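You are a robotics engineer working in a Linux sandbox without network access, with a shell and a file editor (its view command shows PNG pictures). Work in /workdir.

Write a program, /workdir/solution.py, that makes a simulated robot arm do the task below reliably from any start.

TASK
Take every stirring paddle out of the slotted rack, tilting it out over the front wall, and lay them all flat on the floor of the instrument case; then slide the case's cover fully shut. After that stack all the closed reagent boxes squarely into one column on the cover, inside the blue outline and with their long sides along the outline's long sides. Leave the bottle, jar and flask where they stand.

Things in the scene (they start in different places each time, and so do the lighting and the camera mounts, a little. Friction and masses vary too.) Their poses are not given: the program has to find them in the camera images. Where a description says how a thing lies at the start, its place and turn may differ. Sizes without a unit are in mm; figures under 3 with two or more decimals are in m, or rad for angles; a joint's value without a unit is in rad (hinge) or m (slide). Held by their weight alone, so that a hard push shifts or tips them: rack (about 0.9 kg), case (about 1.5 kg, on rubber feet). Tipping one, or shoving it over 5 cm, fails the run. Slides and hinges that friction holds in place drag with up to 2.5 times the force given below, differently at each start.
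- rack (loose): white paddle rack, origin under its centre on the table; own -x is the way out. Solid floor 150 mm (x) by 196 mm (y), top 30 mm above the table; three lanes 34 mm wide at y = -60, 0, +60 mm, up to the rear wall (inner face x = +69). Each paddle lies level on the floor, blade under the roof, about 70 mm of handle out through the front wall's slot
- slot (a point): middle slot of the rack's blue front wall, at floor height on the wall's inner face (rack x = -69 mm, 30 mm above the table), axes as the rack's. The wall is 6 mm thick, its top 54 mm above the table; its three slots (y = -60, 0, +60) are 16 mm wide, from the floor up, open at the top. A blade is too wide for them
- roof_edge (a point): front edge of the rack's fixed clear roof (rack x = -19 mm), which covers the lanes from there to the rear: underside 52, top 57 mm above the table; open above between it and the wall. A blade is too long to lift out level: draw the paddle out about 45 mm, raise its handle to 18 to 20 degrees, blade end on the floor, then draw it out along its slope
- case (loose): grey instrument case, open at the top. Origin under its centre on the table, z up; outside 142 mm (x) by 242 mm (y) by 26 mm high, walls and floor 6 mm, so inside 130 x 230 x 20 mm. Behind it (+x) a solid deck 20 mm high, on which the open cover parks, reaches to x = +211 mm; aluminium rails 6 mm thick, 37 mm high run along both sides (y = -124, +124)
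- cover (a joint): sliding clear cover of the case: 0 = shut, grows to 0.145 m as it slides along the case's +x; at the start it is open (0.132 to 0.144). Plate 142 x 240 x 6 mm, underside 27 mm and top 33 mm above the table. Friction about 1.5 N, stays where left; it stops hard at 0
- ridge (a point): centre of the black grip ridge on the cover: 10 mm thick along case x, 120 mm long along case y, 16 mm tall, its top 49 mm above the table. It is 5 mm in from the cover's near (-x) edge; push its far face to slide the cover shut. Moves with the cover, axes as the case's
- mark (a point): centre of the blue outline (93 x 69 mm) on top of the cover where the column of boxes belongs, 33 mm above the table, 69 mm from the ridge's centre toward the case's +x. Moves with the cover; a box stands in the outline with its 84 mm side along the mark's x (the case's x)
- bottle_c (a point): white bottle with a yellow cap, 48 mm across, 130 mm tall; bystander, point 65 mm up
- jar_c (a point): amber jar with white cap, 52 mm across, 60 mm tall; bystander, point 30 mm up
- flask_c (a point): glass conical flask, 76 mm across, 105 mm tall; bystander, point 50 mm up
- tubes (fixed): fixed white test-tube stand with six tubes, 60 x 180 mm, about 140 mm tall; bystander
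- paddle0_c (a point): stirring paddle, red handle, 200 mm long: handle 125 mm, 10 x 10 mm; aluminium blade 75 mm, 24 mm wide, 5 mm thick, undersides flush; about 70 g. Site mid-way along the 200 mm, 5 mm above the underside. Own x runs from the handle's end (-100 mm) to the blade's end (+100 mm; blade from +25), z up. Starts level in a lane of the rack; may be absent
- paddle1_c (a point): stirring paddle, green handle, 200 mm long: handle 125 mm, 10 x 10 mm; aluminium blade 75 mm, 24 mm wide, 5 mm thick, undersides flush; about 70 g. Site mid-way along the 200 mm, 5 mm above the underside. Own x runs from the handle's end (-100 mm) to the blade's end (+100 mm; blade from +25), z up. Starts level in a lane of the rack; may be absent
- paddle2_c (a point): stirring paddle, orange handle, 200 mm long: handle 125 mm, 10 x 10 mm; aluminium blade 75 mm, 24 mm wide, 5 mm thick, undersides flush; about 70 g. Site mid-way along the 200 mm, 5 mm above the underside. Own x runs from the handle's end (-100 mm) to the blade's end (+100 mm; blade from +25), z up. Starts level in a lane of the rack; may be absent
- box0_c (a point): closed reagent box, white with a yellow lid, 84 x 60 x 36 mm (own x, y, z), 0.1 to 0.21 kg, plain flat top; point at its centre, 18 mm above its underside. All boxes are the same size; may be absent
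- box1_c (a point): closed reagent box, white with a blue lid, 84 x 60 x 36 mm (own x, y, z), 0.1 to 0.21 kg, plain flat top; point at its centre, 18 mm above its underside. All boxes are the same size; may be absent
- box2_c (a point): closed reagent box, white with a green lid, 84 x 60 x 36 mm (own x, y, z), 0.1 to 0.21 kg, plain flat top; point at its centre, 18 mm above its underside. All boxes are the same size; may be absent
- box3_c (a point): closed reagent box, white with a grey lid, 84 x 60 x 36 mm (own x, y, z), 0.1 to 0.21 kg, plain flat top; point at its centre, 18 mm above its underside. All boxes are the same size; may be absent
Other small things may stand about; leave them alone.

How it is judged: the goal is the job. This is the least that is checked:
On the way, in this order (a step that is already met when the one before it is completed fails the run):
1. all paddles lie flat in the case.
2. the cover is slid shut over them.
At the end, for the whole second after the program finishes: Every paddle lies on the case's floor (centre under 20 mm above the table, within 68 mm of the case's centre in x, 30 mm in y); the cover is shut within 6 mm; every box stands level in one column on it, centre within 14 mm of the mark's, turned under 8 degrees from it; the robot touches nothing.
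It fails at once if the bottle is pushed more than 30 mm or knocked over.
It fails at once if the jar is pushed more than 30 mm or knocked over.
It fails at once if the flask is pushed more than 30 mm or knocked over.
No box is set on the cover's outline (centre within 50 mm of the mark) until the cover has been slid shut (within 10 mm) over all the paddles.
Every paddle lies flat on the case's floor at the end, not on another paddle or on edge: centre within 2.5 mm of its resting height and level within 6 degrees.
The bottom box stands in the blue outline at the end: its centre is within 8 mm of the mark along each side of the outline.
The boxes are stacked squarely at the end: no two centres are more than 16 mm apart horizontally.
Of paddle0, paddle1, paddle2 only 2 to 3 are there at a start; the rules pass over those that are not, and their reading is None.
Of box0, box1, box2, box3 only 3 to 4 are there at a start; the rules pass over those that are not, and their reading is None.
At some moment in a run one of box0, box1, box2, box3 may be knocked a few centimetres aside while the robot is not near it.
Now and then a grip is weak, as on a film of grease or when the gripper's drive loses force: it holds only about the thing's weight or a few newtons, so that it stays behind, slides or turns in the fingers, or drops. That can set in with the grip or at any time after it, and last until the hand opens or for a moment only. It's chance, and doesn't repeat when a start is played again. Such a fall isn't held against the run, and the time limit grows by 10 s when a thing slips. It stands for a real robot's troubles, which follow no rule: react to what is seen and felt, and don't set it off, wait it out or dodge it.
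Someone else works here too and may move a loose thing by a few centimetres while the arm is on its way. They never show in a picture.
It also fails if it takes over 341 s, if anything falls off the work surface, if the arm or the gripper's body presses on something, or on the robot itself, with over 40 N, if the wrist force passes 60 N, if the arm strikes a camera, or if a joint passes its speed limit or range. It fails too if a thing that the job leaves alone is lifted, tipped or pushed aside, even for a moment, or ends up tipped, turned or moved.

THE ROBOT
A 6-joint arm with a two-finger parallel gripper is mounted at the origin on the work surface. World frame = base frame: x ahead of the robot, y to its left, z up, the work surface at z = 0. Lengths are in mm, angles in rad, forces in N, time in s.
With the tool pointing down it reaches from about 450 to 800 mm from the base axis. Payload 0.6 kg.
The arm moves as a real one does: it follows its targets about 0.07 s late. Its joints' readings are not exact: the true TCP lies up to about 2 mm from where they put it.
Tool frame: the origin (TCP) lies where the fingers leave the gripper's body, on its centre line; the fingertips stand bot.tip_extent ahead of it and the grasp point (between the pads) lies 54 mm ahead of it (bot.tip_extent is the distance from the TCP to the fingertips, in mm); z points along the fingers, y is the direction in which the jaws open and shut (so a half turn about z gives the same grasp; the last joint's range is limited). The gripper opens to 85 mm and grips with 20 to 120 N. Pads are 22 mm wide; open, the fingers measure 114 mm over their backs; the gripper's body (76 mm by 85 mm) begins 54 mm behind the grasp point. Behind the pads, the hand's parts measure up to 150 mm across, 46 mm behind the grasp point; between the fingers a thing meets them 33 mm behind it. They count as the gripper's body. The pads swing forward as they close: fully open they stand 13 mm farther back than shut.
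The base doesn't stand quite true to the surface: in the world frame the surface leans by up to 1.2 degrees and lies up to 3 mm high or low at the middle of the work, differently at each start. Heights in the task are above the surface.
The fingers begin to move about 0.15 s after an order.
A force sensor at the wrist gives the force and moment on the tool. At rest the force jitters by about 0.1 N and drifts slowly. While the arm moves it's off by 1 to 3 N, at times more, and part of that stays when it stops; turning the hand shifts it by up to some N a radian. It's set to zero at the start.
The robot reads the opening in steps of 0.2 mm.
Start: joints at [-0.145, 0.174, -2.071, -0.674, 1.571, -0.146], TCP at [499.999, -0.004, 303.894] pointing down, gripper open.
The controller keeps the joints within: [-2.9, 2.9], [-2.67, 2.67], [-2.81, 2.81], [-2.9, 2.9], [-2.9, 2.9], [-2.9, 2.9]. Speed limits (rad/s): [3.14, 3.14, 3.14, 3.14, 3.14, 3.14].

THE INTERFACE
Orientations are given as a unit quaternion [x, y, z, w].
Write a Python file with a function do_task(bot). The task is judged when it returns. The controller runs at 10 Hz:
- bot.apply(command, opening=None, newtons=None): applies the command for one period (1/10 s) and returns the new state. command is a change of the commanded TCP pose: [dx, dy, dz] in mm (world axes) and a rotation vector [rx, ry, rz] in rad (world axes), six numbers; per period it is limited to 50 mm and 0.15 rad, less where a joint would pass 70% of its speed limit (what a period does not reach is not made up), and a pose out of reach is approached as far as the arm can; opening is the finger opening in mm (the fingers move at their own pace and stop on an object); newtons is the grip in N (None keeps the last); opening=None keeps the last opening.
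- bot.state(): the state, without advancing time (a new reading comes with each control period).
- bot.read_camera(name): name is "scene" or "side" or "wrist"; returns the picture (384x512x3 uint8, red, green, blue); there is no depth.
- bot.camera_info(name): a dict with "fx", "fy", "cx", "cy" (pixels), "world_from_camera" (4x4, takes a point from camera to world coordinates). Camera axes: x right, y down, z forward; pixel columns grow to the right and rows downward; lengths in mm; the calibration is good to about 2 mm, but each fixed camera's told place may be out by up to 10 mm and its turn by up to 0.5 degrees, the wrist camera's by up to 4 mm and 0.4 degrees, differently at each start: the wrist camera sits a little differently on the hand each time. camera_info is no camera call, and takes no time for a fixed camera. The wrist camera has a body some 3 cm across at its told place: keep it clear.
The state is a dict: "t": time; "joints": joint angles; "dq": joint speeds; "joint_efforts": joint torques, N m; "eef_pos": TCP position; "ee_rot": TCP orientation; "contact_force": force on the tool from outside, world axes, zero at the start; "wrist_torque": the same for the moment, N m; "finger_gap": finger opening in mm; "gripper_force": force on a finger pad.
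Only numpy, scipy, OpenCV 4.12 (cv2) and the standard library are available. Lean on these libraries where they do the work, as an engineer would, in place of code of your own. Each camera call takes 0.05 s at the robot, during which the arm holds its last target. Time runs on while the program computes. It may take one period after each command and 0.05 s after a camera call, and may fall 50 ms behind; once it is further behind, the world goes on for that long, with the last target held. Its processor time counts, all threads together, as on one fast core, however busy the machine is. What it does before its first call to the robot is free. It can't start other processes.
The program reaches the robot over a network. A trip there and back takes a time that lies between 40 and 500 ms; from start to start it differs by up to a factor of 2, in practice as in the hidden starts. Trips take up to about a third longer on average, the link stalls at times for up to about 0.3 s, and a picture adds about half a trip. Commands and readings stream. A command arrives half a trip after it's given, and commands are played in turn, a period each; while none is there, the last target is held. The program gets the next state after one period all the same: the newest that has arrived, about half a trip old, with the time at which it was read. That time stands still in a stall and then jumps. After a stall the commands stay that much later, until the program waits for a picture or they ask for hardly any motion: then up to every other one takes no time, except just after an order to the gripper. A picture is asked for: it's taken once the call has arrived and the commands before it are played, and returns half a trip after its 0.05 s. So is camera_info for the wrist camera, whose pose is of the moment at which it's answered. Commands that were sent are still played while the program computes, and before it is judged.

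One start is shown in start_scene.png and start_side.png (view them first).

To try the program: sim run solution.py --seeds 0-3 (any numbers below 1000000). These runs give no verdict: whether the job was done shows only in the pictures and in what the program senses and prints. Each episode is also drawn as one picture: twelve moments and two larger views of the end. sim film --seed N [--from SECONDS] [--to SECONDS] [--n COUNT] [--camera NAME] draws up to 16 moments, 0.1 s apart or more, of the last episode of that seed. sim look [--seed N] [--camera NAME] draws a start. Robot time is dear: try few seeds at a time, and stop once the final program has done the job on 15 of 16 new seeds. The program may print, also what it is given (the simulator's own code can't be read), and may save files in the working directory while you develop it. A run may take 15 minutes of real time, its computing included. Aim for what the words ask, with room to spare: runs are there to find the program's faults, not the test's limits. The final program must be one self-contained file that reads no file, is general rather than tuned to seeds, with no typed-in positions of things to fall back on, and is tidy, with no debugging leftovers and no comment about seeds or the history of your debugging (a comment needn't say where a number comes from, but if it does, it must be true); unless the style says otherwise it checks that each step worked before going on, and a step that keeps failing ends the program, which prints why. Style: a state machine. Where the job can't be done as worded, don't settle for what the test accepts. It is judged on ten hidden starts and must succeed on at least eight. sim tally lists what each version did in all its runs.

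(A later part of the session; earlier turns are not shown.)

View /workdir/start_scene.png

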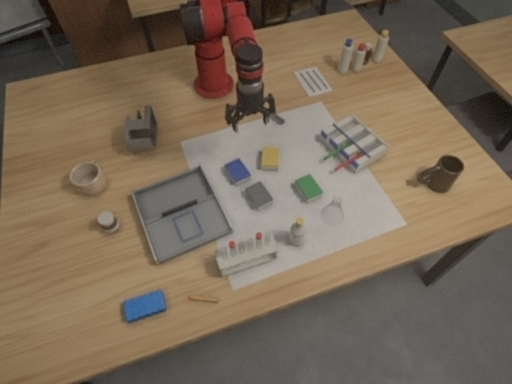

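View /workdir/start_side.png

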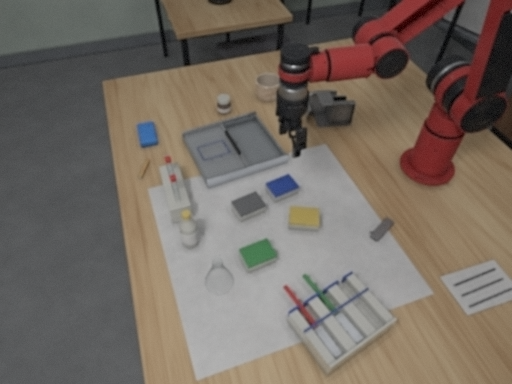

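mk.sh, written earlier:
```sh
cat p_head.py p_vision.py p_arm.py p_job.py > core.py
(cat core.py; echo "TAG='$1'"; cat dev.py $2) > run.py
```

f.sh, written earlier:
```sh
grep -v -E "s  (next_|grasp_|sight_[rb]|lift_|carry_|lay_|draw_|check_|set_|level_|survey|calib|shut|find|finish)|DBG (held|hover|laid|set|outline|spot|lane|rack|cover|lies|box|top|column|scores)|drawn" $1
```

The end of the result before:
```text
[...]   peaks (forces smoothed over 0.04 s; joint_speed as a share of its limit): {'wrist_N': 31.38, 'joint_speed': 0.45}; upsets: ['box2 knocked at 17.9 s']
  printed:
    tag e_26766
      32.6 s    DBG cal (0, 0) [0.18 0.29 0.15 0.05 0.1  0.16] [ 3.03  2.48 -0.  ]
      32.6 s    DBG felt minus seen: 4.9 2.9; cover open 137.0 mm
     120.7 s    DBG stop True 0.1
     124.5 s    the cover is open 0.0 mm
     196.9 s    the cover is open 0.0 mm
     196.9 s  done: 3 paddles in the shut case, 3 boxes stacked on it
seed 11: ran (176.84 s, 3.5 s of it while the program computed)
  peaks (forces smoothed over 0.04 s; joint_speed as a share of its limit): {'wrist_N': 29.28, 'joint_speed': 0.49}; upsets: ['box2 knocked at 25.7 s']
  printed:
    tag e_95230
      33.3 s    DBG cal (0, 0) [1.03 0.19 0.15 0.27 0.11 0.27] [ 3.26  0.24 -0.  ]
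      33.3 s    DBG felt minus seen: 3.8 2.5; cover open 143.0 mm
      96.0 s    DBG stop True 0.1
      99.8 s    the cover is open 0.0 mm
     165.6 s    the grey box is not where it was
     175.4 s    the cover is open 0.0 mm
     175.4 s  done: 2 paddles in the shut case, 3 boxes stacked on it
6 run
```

```bash
cd /workdir; ls; wc -l p_*.py; cat p_head.py p_arm.py; cat mk.sh f.sh dev.py
```

```bash
cd /workdir; head -c 29000 p_job.py
```

```bash
cd /workdir; tail -c +29001 p_job.py
```

```bash
cd /workdir; cat p_vision.py
```

```text
b1.txt
c1.txt
core.py
d
d1.txt
dev.py
e1.txt
f.sh
lg.py
m.png
m2.png
mk.sh
off.py
p_arm.py
p_head.py
p_job.py
p_vision.py
pics
probe.py
probe2.py
pv.py
run.py
start_scene.png
start_side.png
t1.py
t2.py
t3.py
t4.py
t5.py
  137 p_arm.py
   44 p_head.py
  906 p_job.py
  436 p_vision.py
 1523 total
"""Lays the stirring paddles in the case, shuts its cover and stacks the reagent boxes on it.

Things are found by fitting their models to the wrist camera's pictures. The camera's mount and the
lean of the table are calibrated from those pictures and two touches. Poses are in the table's frame,
in mm and rad. The job is a state machine: each state checks its work and returns the next state.
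"""
import copy
import itertools
from collections import Counter

import cv2
import numpy as np
from numpy.linalg import inv, norm
from scipy.interpolate import interp1d
from scipy.optimize import least_squares
from scipy.spatial.transform import Rotation

cv2.setNumThreads(1)

# The arm
START_TCP = (499.999, -0.004, 303.894)
MIN_REACH, MID_REACH, MAX_REACH = 440.0, 600.0, 800.0
FAST, CARRY, SLOW, PROBE = 300.0, 200.0, 50.0, 14.0  # mm/s
SAFE_HEIGHT = 150.0  # fingertips this high clear every bystander
FEEBLE = 15.0  # N; a pad force below this will not hold
CAMERA = np.array([71.0, 23.0, 142.0])  # the wrist camera's rough place in the hand's frame

# Paddles, rack and case
LANES = (-60.0, 0.0, 60.0)
RACK_FLOOR, RACK_ROOF, CASE_FLOOR, COVER_TOP = 30.0, 57.0, 6.0, 33.0
DRAWN_END = 12.0  # rack x of the blade's end once the paddle is drawn out
DRAW_TILT, EXIT_TILT = np.radians(5), np.radians(19.5)
BERTHS = (-35.0, 33.0, -1.0)  # case x of the places for the paddles
MARK_X = 8.0  # case x of the mark when the cover is shut
PADDLE_GRIP = 80.0  # N
PADDLE_GAP = 4.0  # fingers that close further have lost the paddle
RACK_LIMIT = 3.5  # N; the rack slides under little more

# Boxes
BOX_HEIGHT = 36.0
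BOX_GRIP = 70.0  # N
BOX_GAP = 53.0  # fingers that close further have lost the box




# --------------------------------------------------------------------------- the arm

class Arm:
    """Moves the hand in the table frame.

    The hand's frame lies midway between the shut fingertips: z up along the tool, y across the jaws,
    x toward the wrist camera.
    """

    def __init__(self, bot):
        self.bot = bot
        self.state = bot.state()
        self.command = pose(*START_TCP, roll=np.pi)
        self.tool_in_hand = pose(z=bot.tip_extent, roll=np.pi)
        self.table = np.eye(4)

    def tool(self):
        """The tool's pose in the base frame, as last read."""
        T = pose(*self.state["eef_pos"])
        T[:3, :3] = Rotation.from_quat(self.state["ee_rot"]).as_matrix()
        return T

    def hand_of(self, tool):
        return inv(self.table) @ tool @ inv(self.tool_in_hand)

    @property
    def hand(self):
        """The hand's commanded pose."""
        return self.hand_of(self.command)

    @property
    def force(self):
        return np.array(self.state["contact_force"], float)

    @property
    def gap(self):
        return self.state["finger_gap"]

    @property
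    def feeble(self):
        return self.state["gripper_force"] < FEEBLE

    def step(self, hand=None, opening=None, newtons=None):
        """One control period. Returns whether it brought a new reading."""
        target = self.command if hand is None else self.table @ hand @ self.tool_in_hand
        turn = Rotation.from_matrix(target[:3, :3] @ self.command[:3, :3].T).as_rotvec()
        before = self.state["t"]
        self.state = self.bot.apply([*(target[:3, 3] - self.command[:3, 3]), *turn], opening, newtons)
        self.command = target
        return self.state["t"] > before

    def settle(self, within=1.2):
        """Waits until the arm stands at its target. If it rests elsewhere, that becomes the target."""
        still = 0
        for _ in range(30):
            if not self.step():
                continue
            still = still + 1 if np.abs(self.state["dq"]).max() < 0.025 else 0
            error = norm(self.tool()[:3, 3] - self.command[:3, 3])
            if still >= 2 and error < within:
                return
            if still >= 10:
                if error > 2:
                    self.command = self.tool()
                return

    def move(self, *waypoints, speed=FAST, turn=1.1, limit=None, gap=-1.0, settle=True):
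        """Follows the hand poses with rounded corners.

        Stops and returns False if the force changes by more than limit or the fingers close below gap.
        """
        knots = np.array([coords(T) for T in (self.hand, *waypoints)])
        legs = np.diff(knots, axis=0)
        periods = 10 * np.maximum(norm(legs[:, :3], axis=1) / speed, norm(legs[:, 3:], axis=1) / turn)
        times = np.r_[0, np.cumsum(periods + 1e-6)]
        path = interp1d(times, knots, axis=0)(np.linspace(0, times[-1], int(np.ceil(times[-1])) + 1))
        blend = np.hanning(8 if speed > 100 else 5)[1:-1]
        path = np.pad(path, ((len(blend) - 2, len(blend) - 1 + (3 if limit else 0)), (0, 0)), mode="edge")
        path = np.stack([np.convolve(column, blend / blend.sum(), "valid") for column in path.T], axis=1)
        rest = self.force
        for point in path:
            fresh = self.step(pose(*point))
            while limit and not fresh:
                fresh = self.step()
            pressed = limit and norm(self.force - rest) > limit
            if pressed:
                self.step(self.hand_of(self.tool()))
            if pressed or self.gap < gap:
                self.settle()
                return False
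        if settle:
            self.settle()
        return True

    def feel(self, direction, distance, newtons=3.0, speed=8.0):
        """Creeps along a direction until a force opposes it. Returns the hand's pose at the touch, or None."""
        direction = np.asarray(direction, float)
        start, rest = self.hand, self.force
        steps = int(np.ceil(distance / speed * 10))
        for done in np.r_[np.linspace(0, distance, steps + 1)[1:], [distance] * 4]:
            fresh = self.step(pose(*direction * done) @ start)
            while not fresh:
                fresh = self.step()
            if (rest - self.force) @ direction > newtons:
                touch = pose(*direction * ((self.hand_of(self.tool()) - start)[:3, 3] @ direction)) @ start
                self.step(touch)
                return touch
        return None

    def rise(self, height, speed=FAST, settle=False):
        """Goes straight up to a height, unless the hand is higher already."""
        lift = height - self.hand[2, 3]
        if lift > 0:
            self.move(pose(z=lift) @ self.hand, speed=speed, settle=settle)

    def travel(self, target, clearance, speed=FAST, settle=True):
        """Goes to a hand pose, crossing no lower than clearance."""
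        ends = (self.hand, target)
        above = [pose(z=max(clearance - T[2, 3], 0)) @ T for T in ends]
        self.move(*above, target, speed=speed, settle=settle)

    def fingers(self, opening, newtons=None, wait=True):
        """Orders an opening and waits until the fingers stand."""
        self.step(opening=opening, newtons=newtons)
        gaps = []
        while wait and len(gaps) < 20:
            if self.step():
                gaps.append(self.gap)
                if abs(self.gap - opening) < 1 or len(gaps) >= 7 and np.ptp(gaps[-3:]) < 0.5:
                    return

    def picture(self):
        image = self.bot.read_camera("wrist")
        self.state = self.bot.state()
        return View(image, self.tool())
cat p_head.py p_vision.py p_arm.py p_job.py > core.py
(cat core.py; echo "TAG='$1'"; cat dev.py $2) > run.py
grep -v -E "s  (next_|grasp_|sight_[rb]|lift_|carry_|lay_|draw_|check_|set_|level_|survey|calib|shut|find|finish)|DBG (held|hover|laid|set|outline|spot|lane|rack|cover|lies|box|top|column|scores)|drawn" $1


# ---- dev recorder
import pickle as _pk, traceback as _tb
np.set_printoptions(precision=2,suppress=True,linewidth=160)
class _Rec:
    def __init__(s,bot): s.b=bot; s.log=[]; s.pics=[]; s.tip_extent=bot.tip_extent; s.info=None
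    def apply(s,c,o=None,n=None):
        st=s.b.apply(c,o,n); s.log.append((list(c),o,n,st)); return st
    def state(s): return s.b.state()
    def camera_info(s,n): s.info=s.b.camera_info(n); return s.info
    def read_camera(s,n):
        im=s.b.read_camera(n); j=JOB; s.pics.append((im,s.b.state(),dict(rack=j.rack,cover=j.cover,travel=j.travel,held=j.held,boxes=dict(j.boxes),column=list(j.column),top=j.top,paddles=[(p.tint,p.pose,p.place,p is j.paddle) for p in j.paddles]))); return im
_init=Job.__init__
def _i(s,b):
    global JOB; JOB=s; _init(s,b)
Job.__init__=_i
_do=do_task
def do_task(bot):
    r=_Rec(bot); tag='%s_%d'%(TAG,int(bot.camera_info('scene')['world_from_camera'][0][3]*1000)%100000); print('tag',tag)
    try: _do(r)
    except Exception: print(_tb.format_exc())
    finally:
        _pk.dump(dict(log=r.log,pics=r.pics,info=r.info,cal=vars(JOB.cal),table=JOB.arm.table),open('d/%s.pkl'%tag,'wb'))
```

```text


# --------------------------------------------------------------------------- the job

class Failure(Exception):
    """A step keeps failing."""


class Paddle:
    def __init__(self, tint, T):
        self.tint = tint
        self.pose = T
        self.place = "rack"  # "astray" once it has been gripped, "case" once it is seen to lie right


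def handy(T):
    """The hand pose, or the same half a turn round if the last joint cannot comfortably reach it."""
    last_joint = np.arctan2(T[1, 3], T[0, 3]) - 0.14 - yaw_of(T)
    return T if max(abs(last_joint), abs(yaw_of(T))) < 2.7 else T @ pose(yaw=np.pi)


def within_reach(hand):
    """The hand pose, moved outward if it is too near the base."""
    hand = hand.copy()
    hand[:2, 3] *= max(1, MIN_REACH / norm(hand[:2, 3]))
    return hand


def tipped(pitch):
    """Turns a paddle about its blade's end, so that the handle rises."""
    return pose(100, pitch=pitch) @ pose(-100)


def finger_room(hand, opening, things):
    """The least horizontal distance of the fingers, and of the wider parts above them, from the things."""
    least = 50.0
    half = opening / 2
    for half_x, ys, z in ((12, (half, half + 10), 0), (18, (half, half + 15), 36), (20, (40, 75), 58), (38, (0, 43), 66)):
        points = apply(hand, [(x, side * y, z) for x in (-half_x, 0, half_x) for y in ys for side in (-1, 1)])
        least = min([least] + [outside(points, *place) for *place, top in things if top > points[:, 2].min()])
    return least


class Job:
    """The state machine. A state is a method that returns the next state, or None at the end."""

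    def __init__(self, bot):
        self.bot = bot
        self.arm = Arm(bot)
        self.cal = None
        self.setbacks = Counter()
        self.first_seen = []  # (view, pose) of the rack and of the cover in the survey
        self.rack = self.cover = None
        self.travel = None  # how far the cover is open
        self.paddles = []
        self.boxes = {}  # lid colour: pose, of the boxes that are not in the column
        self.column = []  # lid colours, from the bottom up
        self.top = None  # pose of the column's top box
        self.real = set()  # lid colours of the boxes that have been seen from close by
        self.fallen = set()  # lid colours of the boxes whose height and lean are unknown
        self.phantoms = []  # poses that looked like a box from afar and were none
        self.paddle = self.colour = None  # the paddle or the box that is being handled
        self.held = None  # its pose in the hand's frame
        self.opening = None  # the opening with which it was approached

    def run(self):
        state = self.survey
        while state:
            self.report(state.__name__)
            state = state()

    def report(self, text):
        print(f"{self.arm.state['t']:6.1f} s  {text}")

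    def retry(self, state, why, tries=4):
        """Notes a setback and goes on with state, unless the same setback has come too often."""
        self.report("  " + why)
        self.setbacks[why] += 1
        if self.setbacks[why] > tries:
            raise Failure(why)
        return state

    # ---- what is known of the scene

    @property
    def case(self):
        return self.cover @ pose(-MARK_X - self.travel)

    @property
    def seat(self):
        """The pose for the next box of the column."""
        return self.cover @ pose(z=COVER_TOP + BOX_HEIGHT * len(self.column))

    @property
    def clearance(self):
        return max(SAFE_HEIGHT, COVER_TOP + BOX_HEIGHT * len(self.column) + 35)

    def obstacles(self, but):
        """What fingers could land on, but for one paddle or box, as (pose, x range, y range, top)."""
        case = self.case
        things = [(self.rack, (-75, 75), (-98, 98), 57), (self.cover, (-79, 63), (-120, 120), COVER_TOP),
                  (self.cover, (-74, -64), (-60, 60), 49), (case, (-71, -65), (-121, 121), 26),
                  (case, (65, 71), (-121, 121), 26), (case, (71, 211), (-121, 121), 20),
                  (case, (-71, 211), (-127, -115), 37), (case, (-71, 211), (115, 127), 37)]
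        things += [(T, (-42, 42), (-30, 30), apply(T, BOX_CORNERS)[:, 2].max())
                   for colour, T in self.boxes.items() if colour != but]
        things += [(other.pose, xs, ys, other.pose[2, 3] + top) for other in self.paddles if other is not but
                   for xs, ys, top in (((-100, 25), (-5, 5), 10), ((25, 100), (-12, 12), 5))]
        if self.column:
            things.append((self.cover, (-44, 44), (-32, 32), self.seat[2, 3]))
        return things

    # ---- looking

    def look(self, T, height, yaw=0.0):
        """A picture with the camera at a height above the table over T, and turned by yaw from it."""
        hand = handy(pose(*T[:2, 3], height, yaw_of(T) + yaw)) @ pose(*-CAMERA)
        self.arm.travel(within_reach(hand), self.clearance)
        return self.arm.picture()

    def sweep(self):
        """Pictures of all the table within reach, from the nearer side on."""
        side = 1 if self.arm.hand[1, 3] >= 0 else -1
        for bearing in (0.45 * side, 0.0, -0.45 * side):
            self.arm.travel(pose(yaw=bearing) @ pose(MID_REACH - 15, -20, 420), self.clearance)
            yield self.arm.picture()

    def seen_hand(self, view):
        """The hand's pose when a picture was taken."""
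        return inv(self.cal.table) @ view.tool @ inv(self.arm.tool_in_hand)

    def shift_paddles(self, place, motion):
        for paddle in self.paddles:
            if paddle.place == place:
                paddle.pose = motion @ paddle.pose

    def track_rack(self, view):
        """Updates the rack's pose, and that of the paddles in it. Returns whether it was found."""
        score, guess = search(self.cal, view, RACK, self.rack, turns(24), 70)[0]
        fit = refine(self.cal, [view], RACK, guess)
        self.report(f"  DBG rack {coords(inv(self.rack) @ fit.pose)[[0, 1, 3]]} {score:.2f} {fit.seen:.2f} {fit.match:.2f} {fit.contrast:.1f}")
        found = score > 0.45 and fit.good(0.4, 0.6)
        if found:
            self.shift_paddles("rack", fit.pose @ inv(self.rack))
            self.rack = fit.pose
        return found

    def track_cover(self, view):
        """Updates the cover's pose, and that of the paddles in the case. Returns whether it was found."""
        blocks = RIDGE + RAILS if self.column else COVER
        fit = refine(self.cal, [view], blocks, self.cover)
        if not fit.good(0.3, 0.85) or fit.contrast < 11:
            guesses = search(self.cal, view, RIDGE, self.cover, turns(20), 70, count=3)
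            guesses += search(self.cal, view, OUTLINE, self.cover, turns(20), 70)
            fit = best_fit([fit] + [refine(self.cal, [view], blocks, T) for _, T in guesses])
        self.report(f"  DBG cover {coords(inv(self.cover) @ fit.pose)[[0, 1, 3]]} {fit.seen:.2f} {fit.match:.2f} {fit.contrast:.1f}")
        found = fit.good(0.25, 0.6)
        # With the outline hidden the fit is coarser, so it only counts if the case has clearly moved.
        if found and (not self.column or apart(fit.pose, self.cover) > 4):
            self.shift_paddles("case", fit.pose @ inv(self.cover))
            self.cover = fit.pose
        return found

    # ---- handling

    def move_held(self, *poses, **how):
        """Takes what is held through the poses."""
        return self.arm.move(*(T @ inv(self.held) for T in poses), **how)

    def note_slip(self, held):
        """Takes over the seen pose in the hand if it differs by more than the picture's error."""
        pivot = pose(*apply(inv(self.held), (0, 0, 4)))
        change = coords(inv(self.held @ pivot) @ held @ pivot)
        self.report(f"  DBG held {change} f={self.arm.state['gripper_force']:.0f} gap={self.arm.gap:.1f}")
        if norm(change[:3]) > 4.5 or abs(change[4]) > 0.09:
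            self.report(f"  it has slid {norm(change[:3]):.0f} mm and turned {np.degrees(change[4]):.0f} degrees")
            self.held = held

    def let_go(self, opening):
        self.arm.fingers(opening)
        self.arm.move(pose(z=30) @ self.arm.hand, speed=2 * SLOW, settle=False)

    def touch(self, spot, above=22):
        """Feels for a surface with the shut fingers. Returns the tool's pose there, or None."""
        self.arm.travel(pose(z=above) @ spot, self.clearance)
        touch = self.arm.feel((0, 0, -1), 2 * above, 2.0, 10.0)
        return None if touch is None else self.arm.command

    # ---- states: finding rack and case

    def survey(self):
        """Finds the rack and the case anywhere within reach."""
        views = list(self.sweep())
        self.cal = self.cal or Calibration(self.bot.camera_info("wrist"), self.arm.tool())
        found = [max(((*search(self.cal, view, blocks, pose(), turns(limit, 6))[0], view) for view in views),
                     key=lambda candidate: candidate[0]) for blocks, limit in ((RACK, 180), (OUTLINE, 90))]
        (rack_score, self.rack, rack_view), (mark_score, mark, mark_view) = found
        self.report(f"  DBG scores {rack_score:.2f} {mark_score:.2f}")
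        if min(rack_score, mark_score) < 0.5:
            return self.retry(self.survey, "the rack or the case is not in sight", 1)
        mark = refine(self.cal, [mark_view], OUTLINE, mark).pose
        ways = [refine(self.cal, [mark_view], OUTLINE + OPEN_END, T, ANY_HEIGHT, (8, 5, 3)).pose
                for T in (mark, mark @ pose(yaw=np.pi))]
        self.cover = best_fit(Fit(self.cal, [mark_view], OPEN_END, T) for T in ways).pose
        self.cover[2, 3] = 0
        self.first_seen = [(rack_view, self.rack), (mark_view, self.cover)]
        return self.calibrate

    def calibrate(self):
        """Sees case and rack from opposite sides and touches both, which fixes the camera's mount and the table."""
        self.arm.fingers(0, PADDLE_GRIP, wait=False)
        seen_rack, seen_cover = ([first] for first in self.first_seen)
        for side in (-1, 1):
            view = self.look(self.cover @ pose(-70, 35 * side), 380, side * np.pi / 2)
            self.cover = search(self.cal, view, OUTLINE, self.cover, turns(20), 70)[0][1]
            seen_cover.append((view, self.cover))
        floor_touch = self.touch(handy(self.cover @ pose(-148, 0, CASE_FLOOR, np.pi / 2)))
        for x, yaw in ((-95, np.pi), (-25, 0)):
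            view = self.look(self.rack @ pose(x), 310, yaw)
            self.rack = search(self.cal, view, RACK, self.rack, turns(24), 70)[0][1]
            seen_rack.append((view, self.rack))
        roof_touch = self.touch(handy(self.rack @ pose(28, 0, RACK_ROOF)))
        self.arm.rise(self.clearance)
        if floor_touch is None or roof_touch is None:
            return self.retry(self.survey, "the fingers did not meet the case's floor or the rack's roof", 1)

        # If a thing has been moved meanwhile, its earlier and its later views are separate sightings.
        for cuts in ((0, 0), (0, 1), (0, 2), (1, 0), (2, 0), (1, 1), (2, 1), (1, 2)):
            things = list(zip((RACK, COVER), (seen_rack, seen_cover), cuts))
            sightings = [(blocks, seen[cut:]) for blocks, seen, cut in things]
            sightings += [(blocks, seen[:cut]) for blocks, seen, cut in things if cut]
            cal, poses = adjust(self.cal, sightings)
            errors = [apart(T, refine(cal, [view], blocks, search(cal, view, blocks, T, turns(8, 2), 50)[0][1]).pose)
                      for (blocks, seen), T in zip(sightings, poses) for view, _ in seen]
            self.report(f"  DBG cal {cuts} {np.array(errors)} {(cal.mount - self.cal.mount)[:3, 3]}")
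            if max(errors) < 3 and apart(cal.mount, self.cal.mount) < 8:
                break
        else:
            return self.retry(self.survey, "the pictures of rack and case do not agree", 1)
        self.cal, (self.rack, self.cover) = cal, poses[:2]
        self.travel = cover_travel(cal, [view for view, _ in sightings[1][1]], self.cover, 130, 146)
        self.level_table([(floor_touch, CASE_FLOOR), (roof_touch, RACK_ROOF)])
        return self.sight_rack

    def level_table(self, touches):
        """Makes the heights that are felt agree with those that are seen."""
        self.arm.table = self.cal.table
        a, b = (self.arm.hand_of(tool)[:3, 3] - (0, 0, z) for tool, z in touches)
        self.report(f"  DBG felt minus seen: {a[2]:.1f} {b[2]:.1f}; cover open {self.travel:.1f} mm")
        offset = (a[2] + b[2]) / 2
        self.cal.mount = pose(z=-offset) @ self.cal.mount
        self.cal.table = self.cal.table @ pose(z=offset)
        slope = (b[2] - a[2]) * (b - a)[:2] / norm((b - a)[:2]) ** 2
        middle = (a + b)[:2] / 2
        self.arm.table = self.cal.table @ pose(*middle, pitch=-slope[0], roll=slope[1]) @ pose(*-middle)

    # ---- states: paddles

    def next_paddle(self):
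        for place, state in (("astray", self.seek_paddle), ("rack", self.sight_rack)):
            waiting = [paddle for paddle in self.paddles if paddle.place == place]
            if waiting:
                self.paddle = self.paddle if self.paddle in waiting else waiting[0]
                return state
        return self.shut_cover

    def sight_rack(self):
        """Finds the rack afresh and the paddles in its lanes, and picks one."""
        self.arm.fingers(30, PADDLE_GRIP, wait=False)
        before = self.rack
        view = self.look(self.rack @ pose(-48, 25 * self.setbacks["a paddle is missing from the rack"]), 295)
        if not self.track_rack(view):
            self.track_rack(self.look(self.rack @ pose(-30, 30), 420))
            return self.retry(self.sight_rack, "the rack is not where it was")
        if apart(before, self.rack) > 15:
            return self.retry(self.sight_rack, "the rack has been moved")
        found = []
        for lane in LANES:
            guess = self.rack @ pose(-45, lane, RACK_FLOOR)
            score, T, tint = max(((*search(self.cal, view, HANDLES[tint], guess, turns(3, 1.5), 20)[0], tint)
                                  for tint in HANDLES), key=lambda candidate: candidate[0])
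            if score > 0.6:
                fit = refine(self.cal, [view], HANDLE_ENDS[tint], T, (30, 5, 0, 0.05, 0, 0), (14, 6, 3))
                self.report(f"  DBG lane {coords(inv(self.rack) @ fit.pose)[[0, 1, 3]]} {score:.2f} {fit.match:.2f}")
                found.append(Paddle(tint, fit.pose))
        taken = [paddle for paddle in self.paddles if paddle.place != "rack"]
        if len(taken + found) < max(len(self.paddles), 2):
            return self.retry(self.sight_rack, "a paddle is missing from the rack", 2)
        self.paddles = taken + found
        self.paddle = found[0]
        return self.grasp_paddle

    def seek_paddle(self):
        """Finds a paddle that lies in an unknown way."""
        paddle = self.paddle
        self.arm.fingers(85, wait=False)
        for view in itertools.chain([self.look(paddle.pose, 420, np.pi / 2)], self.sweep()):
            guess = self.spot_handle(view, pose(z=15), turns(90), None)
            if guess is not None:
                break
        else:
            return self.retry(self.seek_paddle, "a paddle is not in sight", 1)

        # Two views from either side of the handle give its height and slope.
        across = handy(guess @ pose(-37.5, yaw=np.pi / 2))
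        views = [self.look(across @ pose(x), 320) for x in (90, -10)]
        for thing, track in ((self.rack, self.track_rack), (self.cover, self.track_cover)):
            if apart(thing, guess) < 220:
                any(track(view) for view in views)
        fit = None
        for pair in (views, views[::-1]):
            T = self.spot_handle(pair[0], guess, turns(16), 50)
            if T is not None:
                fit = fit_free(self.cal, pair, HANDLES[paddle.tint], T, (2, 22, 42), ((0, 0), (-0.3, 0), (0.3, 0)),
                               (30, 20, 30, 0.3, 0.5, 0), (-37.5, 0, 7))
                break
        if not fit or not fit.good(0.4, 0.55):
            paddle.pose = guess @ pose(20, 20)
            return self.retry(self.seek_paddle, "the paddle's handle cannot be made out")
        T = pose(*coords(fit.pose)[:5])
        self.report(f"  DBG seek {coords(T)} {fit.seen:.2f} {fit.match:.2f} {[round(Fit(self.cal, views, BLADE, way).contrast) for way in (T, T @ pose(-75, yaw=np.pi))]}")
        paddle.pose = max((T, T @ pose(-75, yaw=np.pi)), key=lambda way: Fit(self.cal, views, BLADE, way).contrast)
        if self.lane_of(paddle.pose) is not None:  # the roof's edge may hide the handle's inner end
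            paddle.pose = refine(self.cal, views, HANDLE_ENDS[paddle.tint], paddle.pose, (30, 2, 2, 0.02, 0.03, 0),
                                 (14, 6, 3)).pose
        self.boxes = self.spot_boxes([view] + views, (0,))
        return self.grasp_paddle

    def spot_handle(self, view, guess, yaws, radius):
        """A level pose, either way round, for a handle that belongs to none of the other paddles; or None."""
        others = [other.pose @ pose(-37.5, 0, 10) for other in self.paddles
                  if other is not self.paddle and other.tint == self.paddle.tint]
        for score, T in search(self.cal, view, HANDLES[self.paddle.tint], guess, yaws, radius, count=8):
            pixel = self.cal.project(view, T, [(-37.5, 0, 10)])[0]
            offsets = [coords(inv(other) @ pose(*self.cal.on_plane(view, pixel, other[2, 3]), other[2, 3], yaw_of(T)))
                       for other in others]
            known = any(abs(d[0]) < 90 and abs(d[1]) < 7 and abs(wrap(d[3], np.pi)) < 0.12 for d in offsets)
            if score > 0.55 and not known and norm(T[:2, 3]) < MAX_REACH:
                return T
        return None

    def lane_of(self, T):
        """The lane that holds the blade of a paddle in this pose, or None."""
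        end, shoulder = apply(inv(self.rack) @ T, [(100, 0, 0), (25, 0, 0)])
        inside = -73 < shoulder[0] < 10 and end[0] > shoulder[0] and abs(end[1]) < 80 and shoulder[2] < 48
        return min(LANES, key=lambda y: abs(y - end[1])) if inside else None

    def plan_paddle_grasp(self):
        """The opening and the hand's pose: on the handle, toward the balance point, where the fingers have room."""
        T, things = self.paddle.pose, self.obstacles(self.paddle)
        pitch = coords(T)[4]
        options = []
        for opening, x in itertools.product((30, 21), range(-88, -20, 3)):
            hand = handy(T @ pose(x, 0, 5, pitch=np.clip(pitch, -0.45, 0.45) - pitch)) @ pose(z=-4)
            options.append((min(finger_room(hand, opening, things), 7) + opening / 5 - abs(x + 45) / 20, opening, hand))
        return max(options, key=lambda option: option[0])[1:]

    def grasp_paddle(self):
        paddle = self.paddle
        again = self.sight_rack if paddle.place == "rack" else self.seek_paddle
        self.opening, grasp = self.plan_paddle_grasp()
        self.arm.fingers(self.opening, PADDLE_GRIP, wait=False)
        hover = pose(z=max(32, 62 - grasp[2, 3])) @ grasp
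        self.arm.travel(hover, hover[2, 3] + 40)
        fit = refine(self.cal, [self.arm.picture()], HANDLE_ENDS[paddle.tint], paddle.pose, (3, 3, 0, 0.02, 0, 0), (10, 5, 3))
        self.report(f"  DBG hover {coords(inv(paddle.pose) @ fit.pose)} {fit.seen:.2f} {fit.match:.2f} open {self.opening} x {(inv(paddle.pose) @ grasp)[0, 3]:.0f}")
        if not fit.good(0.2, 0.45) or apart(fit.pose, paddle.pose) > 6:
            return self.retry(again, "the paddle is no longer under the hand")
        self.arm.move(pose(z=max(15, 42 - grasp[2, 3])) @ grasp, speed=SLOW, settle=False)
        target = grasp if paddle.place == "rack" else pose(z=-1.5) @ grasp
        paddle.place = "astray"
        if not self.arm.move(target, speed=PROBE, limit=4):
            self.arm.move(pose(z=0.8) @ self.arm.hand, speed=PROBE)
            if self.arm.hand[2, 3] > grasp[2, 3] + 4.5:
                return self.retry(self.seek_paddle, "the fingers met something beside the handle")
        self.held = inv(self.arm.hand) @ paddle.pose
        self.arm.fingers(0, PADDLE_GRIP)
        if PADDLE_GAP < self.arm.gap < 12 and self.arm.feeble:
            self.report("  the grip is feeble: gripping again")
            self.arm.fingers(self.opening)
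            self.arm.fingers(0, PADDLE_GRIP)
        if not PADDLE_GAP < self.arm.gap < 12:
            self.let_go(self.opening)
            return self.retry(self.seek_paddle, "the fingers did not close on the handle")
        return self.lift_paddle if self.lane_of(paddle.pose) is None else self.draw_paddle

    def held_paddle(self, view):
        """The paddle's pose in the hand's frame as the picture shows it, or None if it is gone."""
        if self.arm.gap < PADDLE_GAP:
            return None
        hand = self.seen_hand(view)
        T = paddle_in_hand(self.cal, view, self.paddle.tint, hand @ self.held, apply(inv(self.held), (0, 0, 4)))
        return None if T is None else inv(hand) @ T

    def abandon_paddle(self, why):
        """Opens the hand where it is and has the paddle looked for."""
        self.paddle.pose = self.arm.hand @ self.held
        self.let_go(24)
        return self.retry(self.seek_paddle, why)

    def draw_paddle(self):
        """Draws a paddle out to the rack's wall, raises its handle and slides it out along its slope."""
        lane = self.lane_of(self.paddle.pose)
        end_x = apply(inv(self.rack) @ self.paddle.pose, (100, 0, 0))[0]
        gently = dict(speed=SLOW, turn=0.3, limit=RACK_LIMIT, gap=PADDLE_GAP)

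        def lying(x, pitch):
            return self.rack @ pose(x - 100, lane, RACK_FLOOR + 0.5) @ tipped(pitch)

        # The slight tilt keeps handle and fingers above any box that stands in front of the rack.
        drawn = self.move_held(lying(end_x, DRAW_TILT), lying(DRAWN_END, DRAW_TILT), **gently)
        held = self.held_paddle(self.arm.picture())
        if held is None:
            return self.abandon_paddle("the paddle stayed behind in the rack")
        if not drawn or self.arm.feeble or abs((inv(self.held) @ held)[0, 3]) > 5:
            self.held = held
            self.move_held(lying(apply(inv(self.rack) @ self.arm.hand @ held, (100, 0, 0))[0], 0), **gently)
            return self.abandon_paddle("the paddle does not follow the hand")
        tilts = [lying(DRAWN_END, pitch) for pitch in np.linspace(DRAW_TILT, EXIT_TILT, 4)[1:]]
        if not (self.move_held(*tilts, settle=False, **gently)
                and self.move_held(tilts[-1] @ pose(-104), settle=False, **gently)):
            return self.abandon_paddle("the paddle caught or slipped on its way out")
        return self.level_paddle

    def lift_paddle(self):
        """Lifts a paddle that lies astray, first drawing it from under the roof or the cover."""
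        T = self.paddle.pose
        end = apply(inv(self.rack) @ T, (100, 0, 0))
        if -26 < end[0] < 70 and abs(end[1]) < 98 and end[2] < 52:
            T = T @ pose(-32 - end[0])
        under = [x + 95 for x, y, z in apply(inv(self.cover) @ T, [(-100, 0, 0), (100, 0, 0)])
                 if -95 < x < 0 and abs(y) < 115 and z < 22]
        if under:
            T = self.cover @ pose(-max(under)) @ inv(self.cover) @ T
        if not self.move_held(T, pose(z=65) @ T, speed=SLOW, limit=RACK_LIMIT, gap=PADDLE_GAP, settle=False):
            return self.abandon_paddle("the paddle caught or slipped as it was lifted")
        return self.level_paddle

    def carry_height(self):
        """The hand's height at which all of the paddle clears boxes, rack and case."""
        return 72 - min(0.0, *apply(self.held, [(-100, 0, 0), (100, 0, 0)])[:, 2])

    def level_paddle(self):
        """Levels the hand and checks that the paddle came along."""
        hand = upright(self.arm.hand)
        hand[2, 3] = max(hand[2, 3], self.carry_height())
        self.arm.move(hand, speed=CARRY, turn=0.6)
        held = self.held_paddle(self.arm.picture())
        if held is None:
            return self.abandon_paddle("the paddle has dropped")
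        self.note_slip(held)
        return self.carry_paddle

    def berth(self):
        """The paddle's pose on the case's floor: a free berth, and the way round that suits the arm."""
        others = [apply(other.pose, np.linspace((-100, 0, 0), (100, 0, 0), 11))
                  for other in self.paddles if other is not self.paddle]
        x = max(BERTHS, key=lambda x: min([outside(p, self.case, (x, x), (-100, 100)) for p in others] + [27]))
        ways = [self.case @ pose(x, 0, CASE_FLOOR, side * np.pi / 2) for side in (1, -1)]
        return min(ways, key=lambda T: abs(self.hand_yaw(T) - yaw_of(self.arm.hand)))

    def hand_yaw(self, T):
        """The hand's yaw with the paddle turned as in T, however it hangs."""
        return wrap(yaw_of(T) + (0 if self.held[1, 1] > 0 else np.pi))

    def carry_paddle(self):
        """Takes the paddle over the case, low so that a fall does little, and checks paddle and case."""
        self.arm.rise(self.carry_height(), CARRY)
        yaw = self.hand_yaw(self.berth())
        side = np.sign(wrap(yaw - yaw_of(self.case)))
        spot = self.case @ pose(38 - 23 * side, -45 * side)
        watch = pose(*spot[:2, 3], max(150, self.carry_height()), yaw)
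        near, back = watch.copy(), (self.arm.hand - watch)[:3, 3]
        near[:2, 3] += back[:2] * min(1, 100 / max(norm(back[:2]), 1))
        near[2, 3] += 0.8 * back[2]
        self.arm.move(near, watch, speed=CARRY, gap=PADDLE_GAP)
        view = self.arm.picture()
        held = self.held_paddle(view)
        if held is None:
            return self.abandon_paddle("the paddle has dropped")
        self.note_slip(held)
        view.hide(self.cal.project(view, self.seen_hand(view) @ held, PADDLE_CORNERS))
        if not self.track_cover(view):
            self.arm.move(pose(z=90) @ self.arm.hand, speed=CARRY)
            if not self.track_cover(self.arm.picture()):
                return self.retry(self.carry_paddle, "the case is not where it was", 2)
        return self.lay_paddle

    def lay_paddle(self):
        berth = self.berth()
        droop = np.arctan2(-self.held[2, 0], self.held[2, 2])
        if droop > 0.2:
            # It hangs: set the blade's end down and swing the handle after it, so that it turns in a light grip.
            grip = apply(inv(self.held), (0, 0, 4))
            arc = [pose(*apply(berth @ tipped(pitch), grip) - (0, 0, 4), self.hand_yaw(berth))
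                   for pitch in np.linspace(droop, 0.05, 8)]
            self.arm.travel(pose(z=15) @ arc[0], self.arm.hand[2, 3], 2 * SLOW)
            self.arm.fingers(0, 20, wait=False)
            self.arm.move(*arc, speed=SLOW / 2, limit=10)
        else:
            hand = berth @ inv(self.held)
            self.arm.move(pose(z=70) @ hand, pose(z=48) @ hand, speed=CARRY, settle=False)
            self.arm.move(pose(z=5) @ hand, speed=0.7 * SLOW, limit=4)
            if self.arm.hand[2, 3] > hand[2, 3] + 12:
                return self.retry(self.carry_paddle, "the paddle met something above the case's floor", 3)
        self.arm.feel((0, 0, -1), self.arm.hand[2, 3] - CASE_FLOOR + 2, 2.0)
        self.report(f"  DBG laid at {self.arm.hand[2, 3] - CASE_FLOOR:.1f}")
        self.paddle.pose = berth
        self.let_go(19)
        return self.check_paddles

    def lies_right(self, T):
        """Whether a paddle in this pose lies in one of the berths, clear of the walls and its neighbours."""
        ends = apply(inv(self.case) @ T, [(-100, 0, 0), (100, 0, 0)])
        return abs(ends[:, 1]).max() < 115.5 and any(abs(ends[:, 0] - x).max() < 5 for x in BERTHS)

    def check_paddles(self):
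        """Checks that each paddle in the case lies in a berth, flat on the floor."""
        side = np.sign(wrap(yaw_of(self.arm.hand) - yaw_of(self.case)))
        view = self.look(self.case @ pose(30, 50 * side), 370, side * np.pi / 2)
        self.paddle.place = "case"
        self.track_cover(view)
        for paddle in self.paddles:
            if paddle.place == "case":
                _, guess = search(self.cal, view, HANDLES[paddle.tint], paddle.pose, turns(3, 1.5), 16)[0]
                handle = refine(self.cal, [view], HANDLES[paddle.tint], guess)
                blade = refine(self.cal, [view], BLADE, handle.pose, (1, 1, 0, 0.01, 0, 0), (3,))
                self.report(f"  DBG lies {coords(inv(self.case) @ handle.pose)} {handle.seen:.2f} {handle.match:.2f} blade {blade.seen:.2f} {blade.match:.2f}")
                paddle.pose = handle.pose
                if not (handle.good(0.5, 0.75) and blade.good(0.3, 0.55) and self.lies_right(handle.pose)):
                    paddle.place = "astray"
        if any(paddle.place == "astray" for paddle in self.paddles):
            return self.retry(self.next_paddle, "a paddle does not lie right in the case")
        self.setbacks.clear()
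        return self.next_paddle

    # ---- states: the cover

    def shut_cover(self):
        """Pushes the ridge's far face with the shut fingers
```

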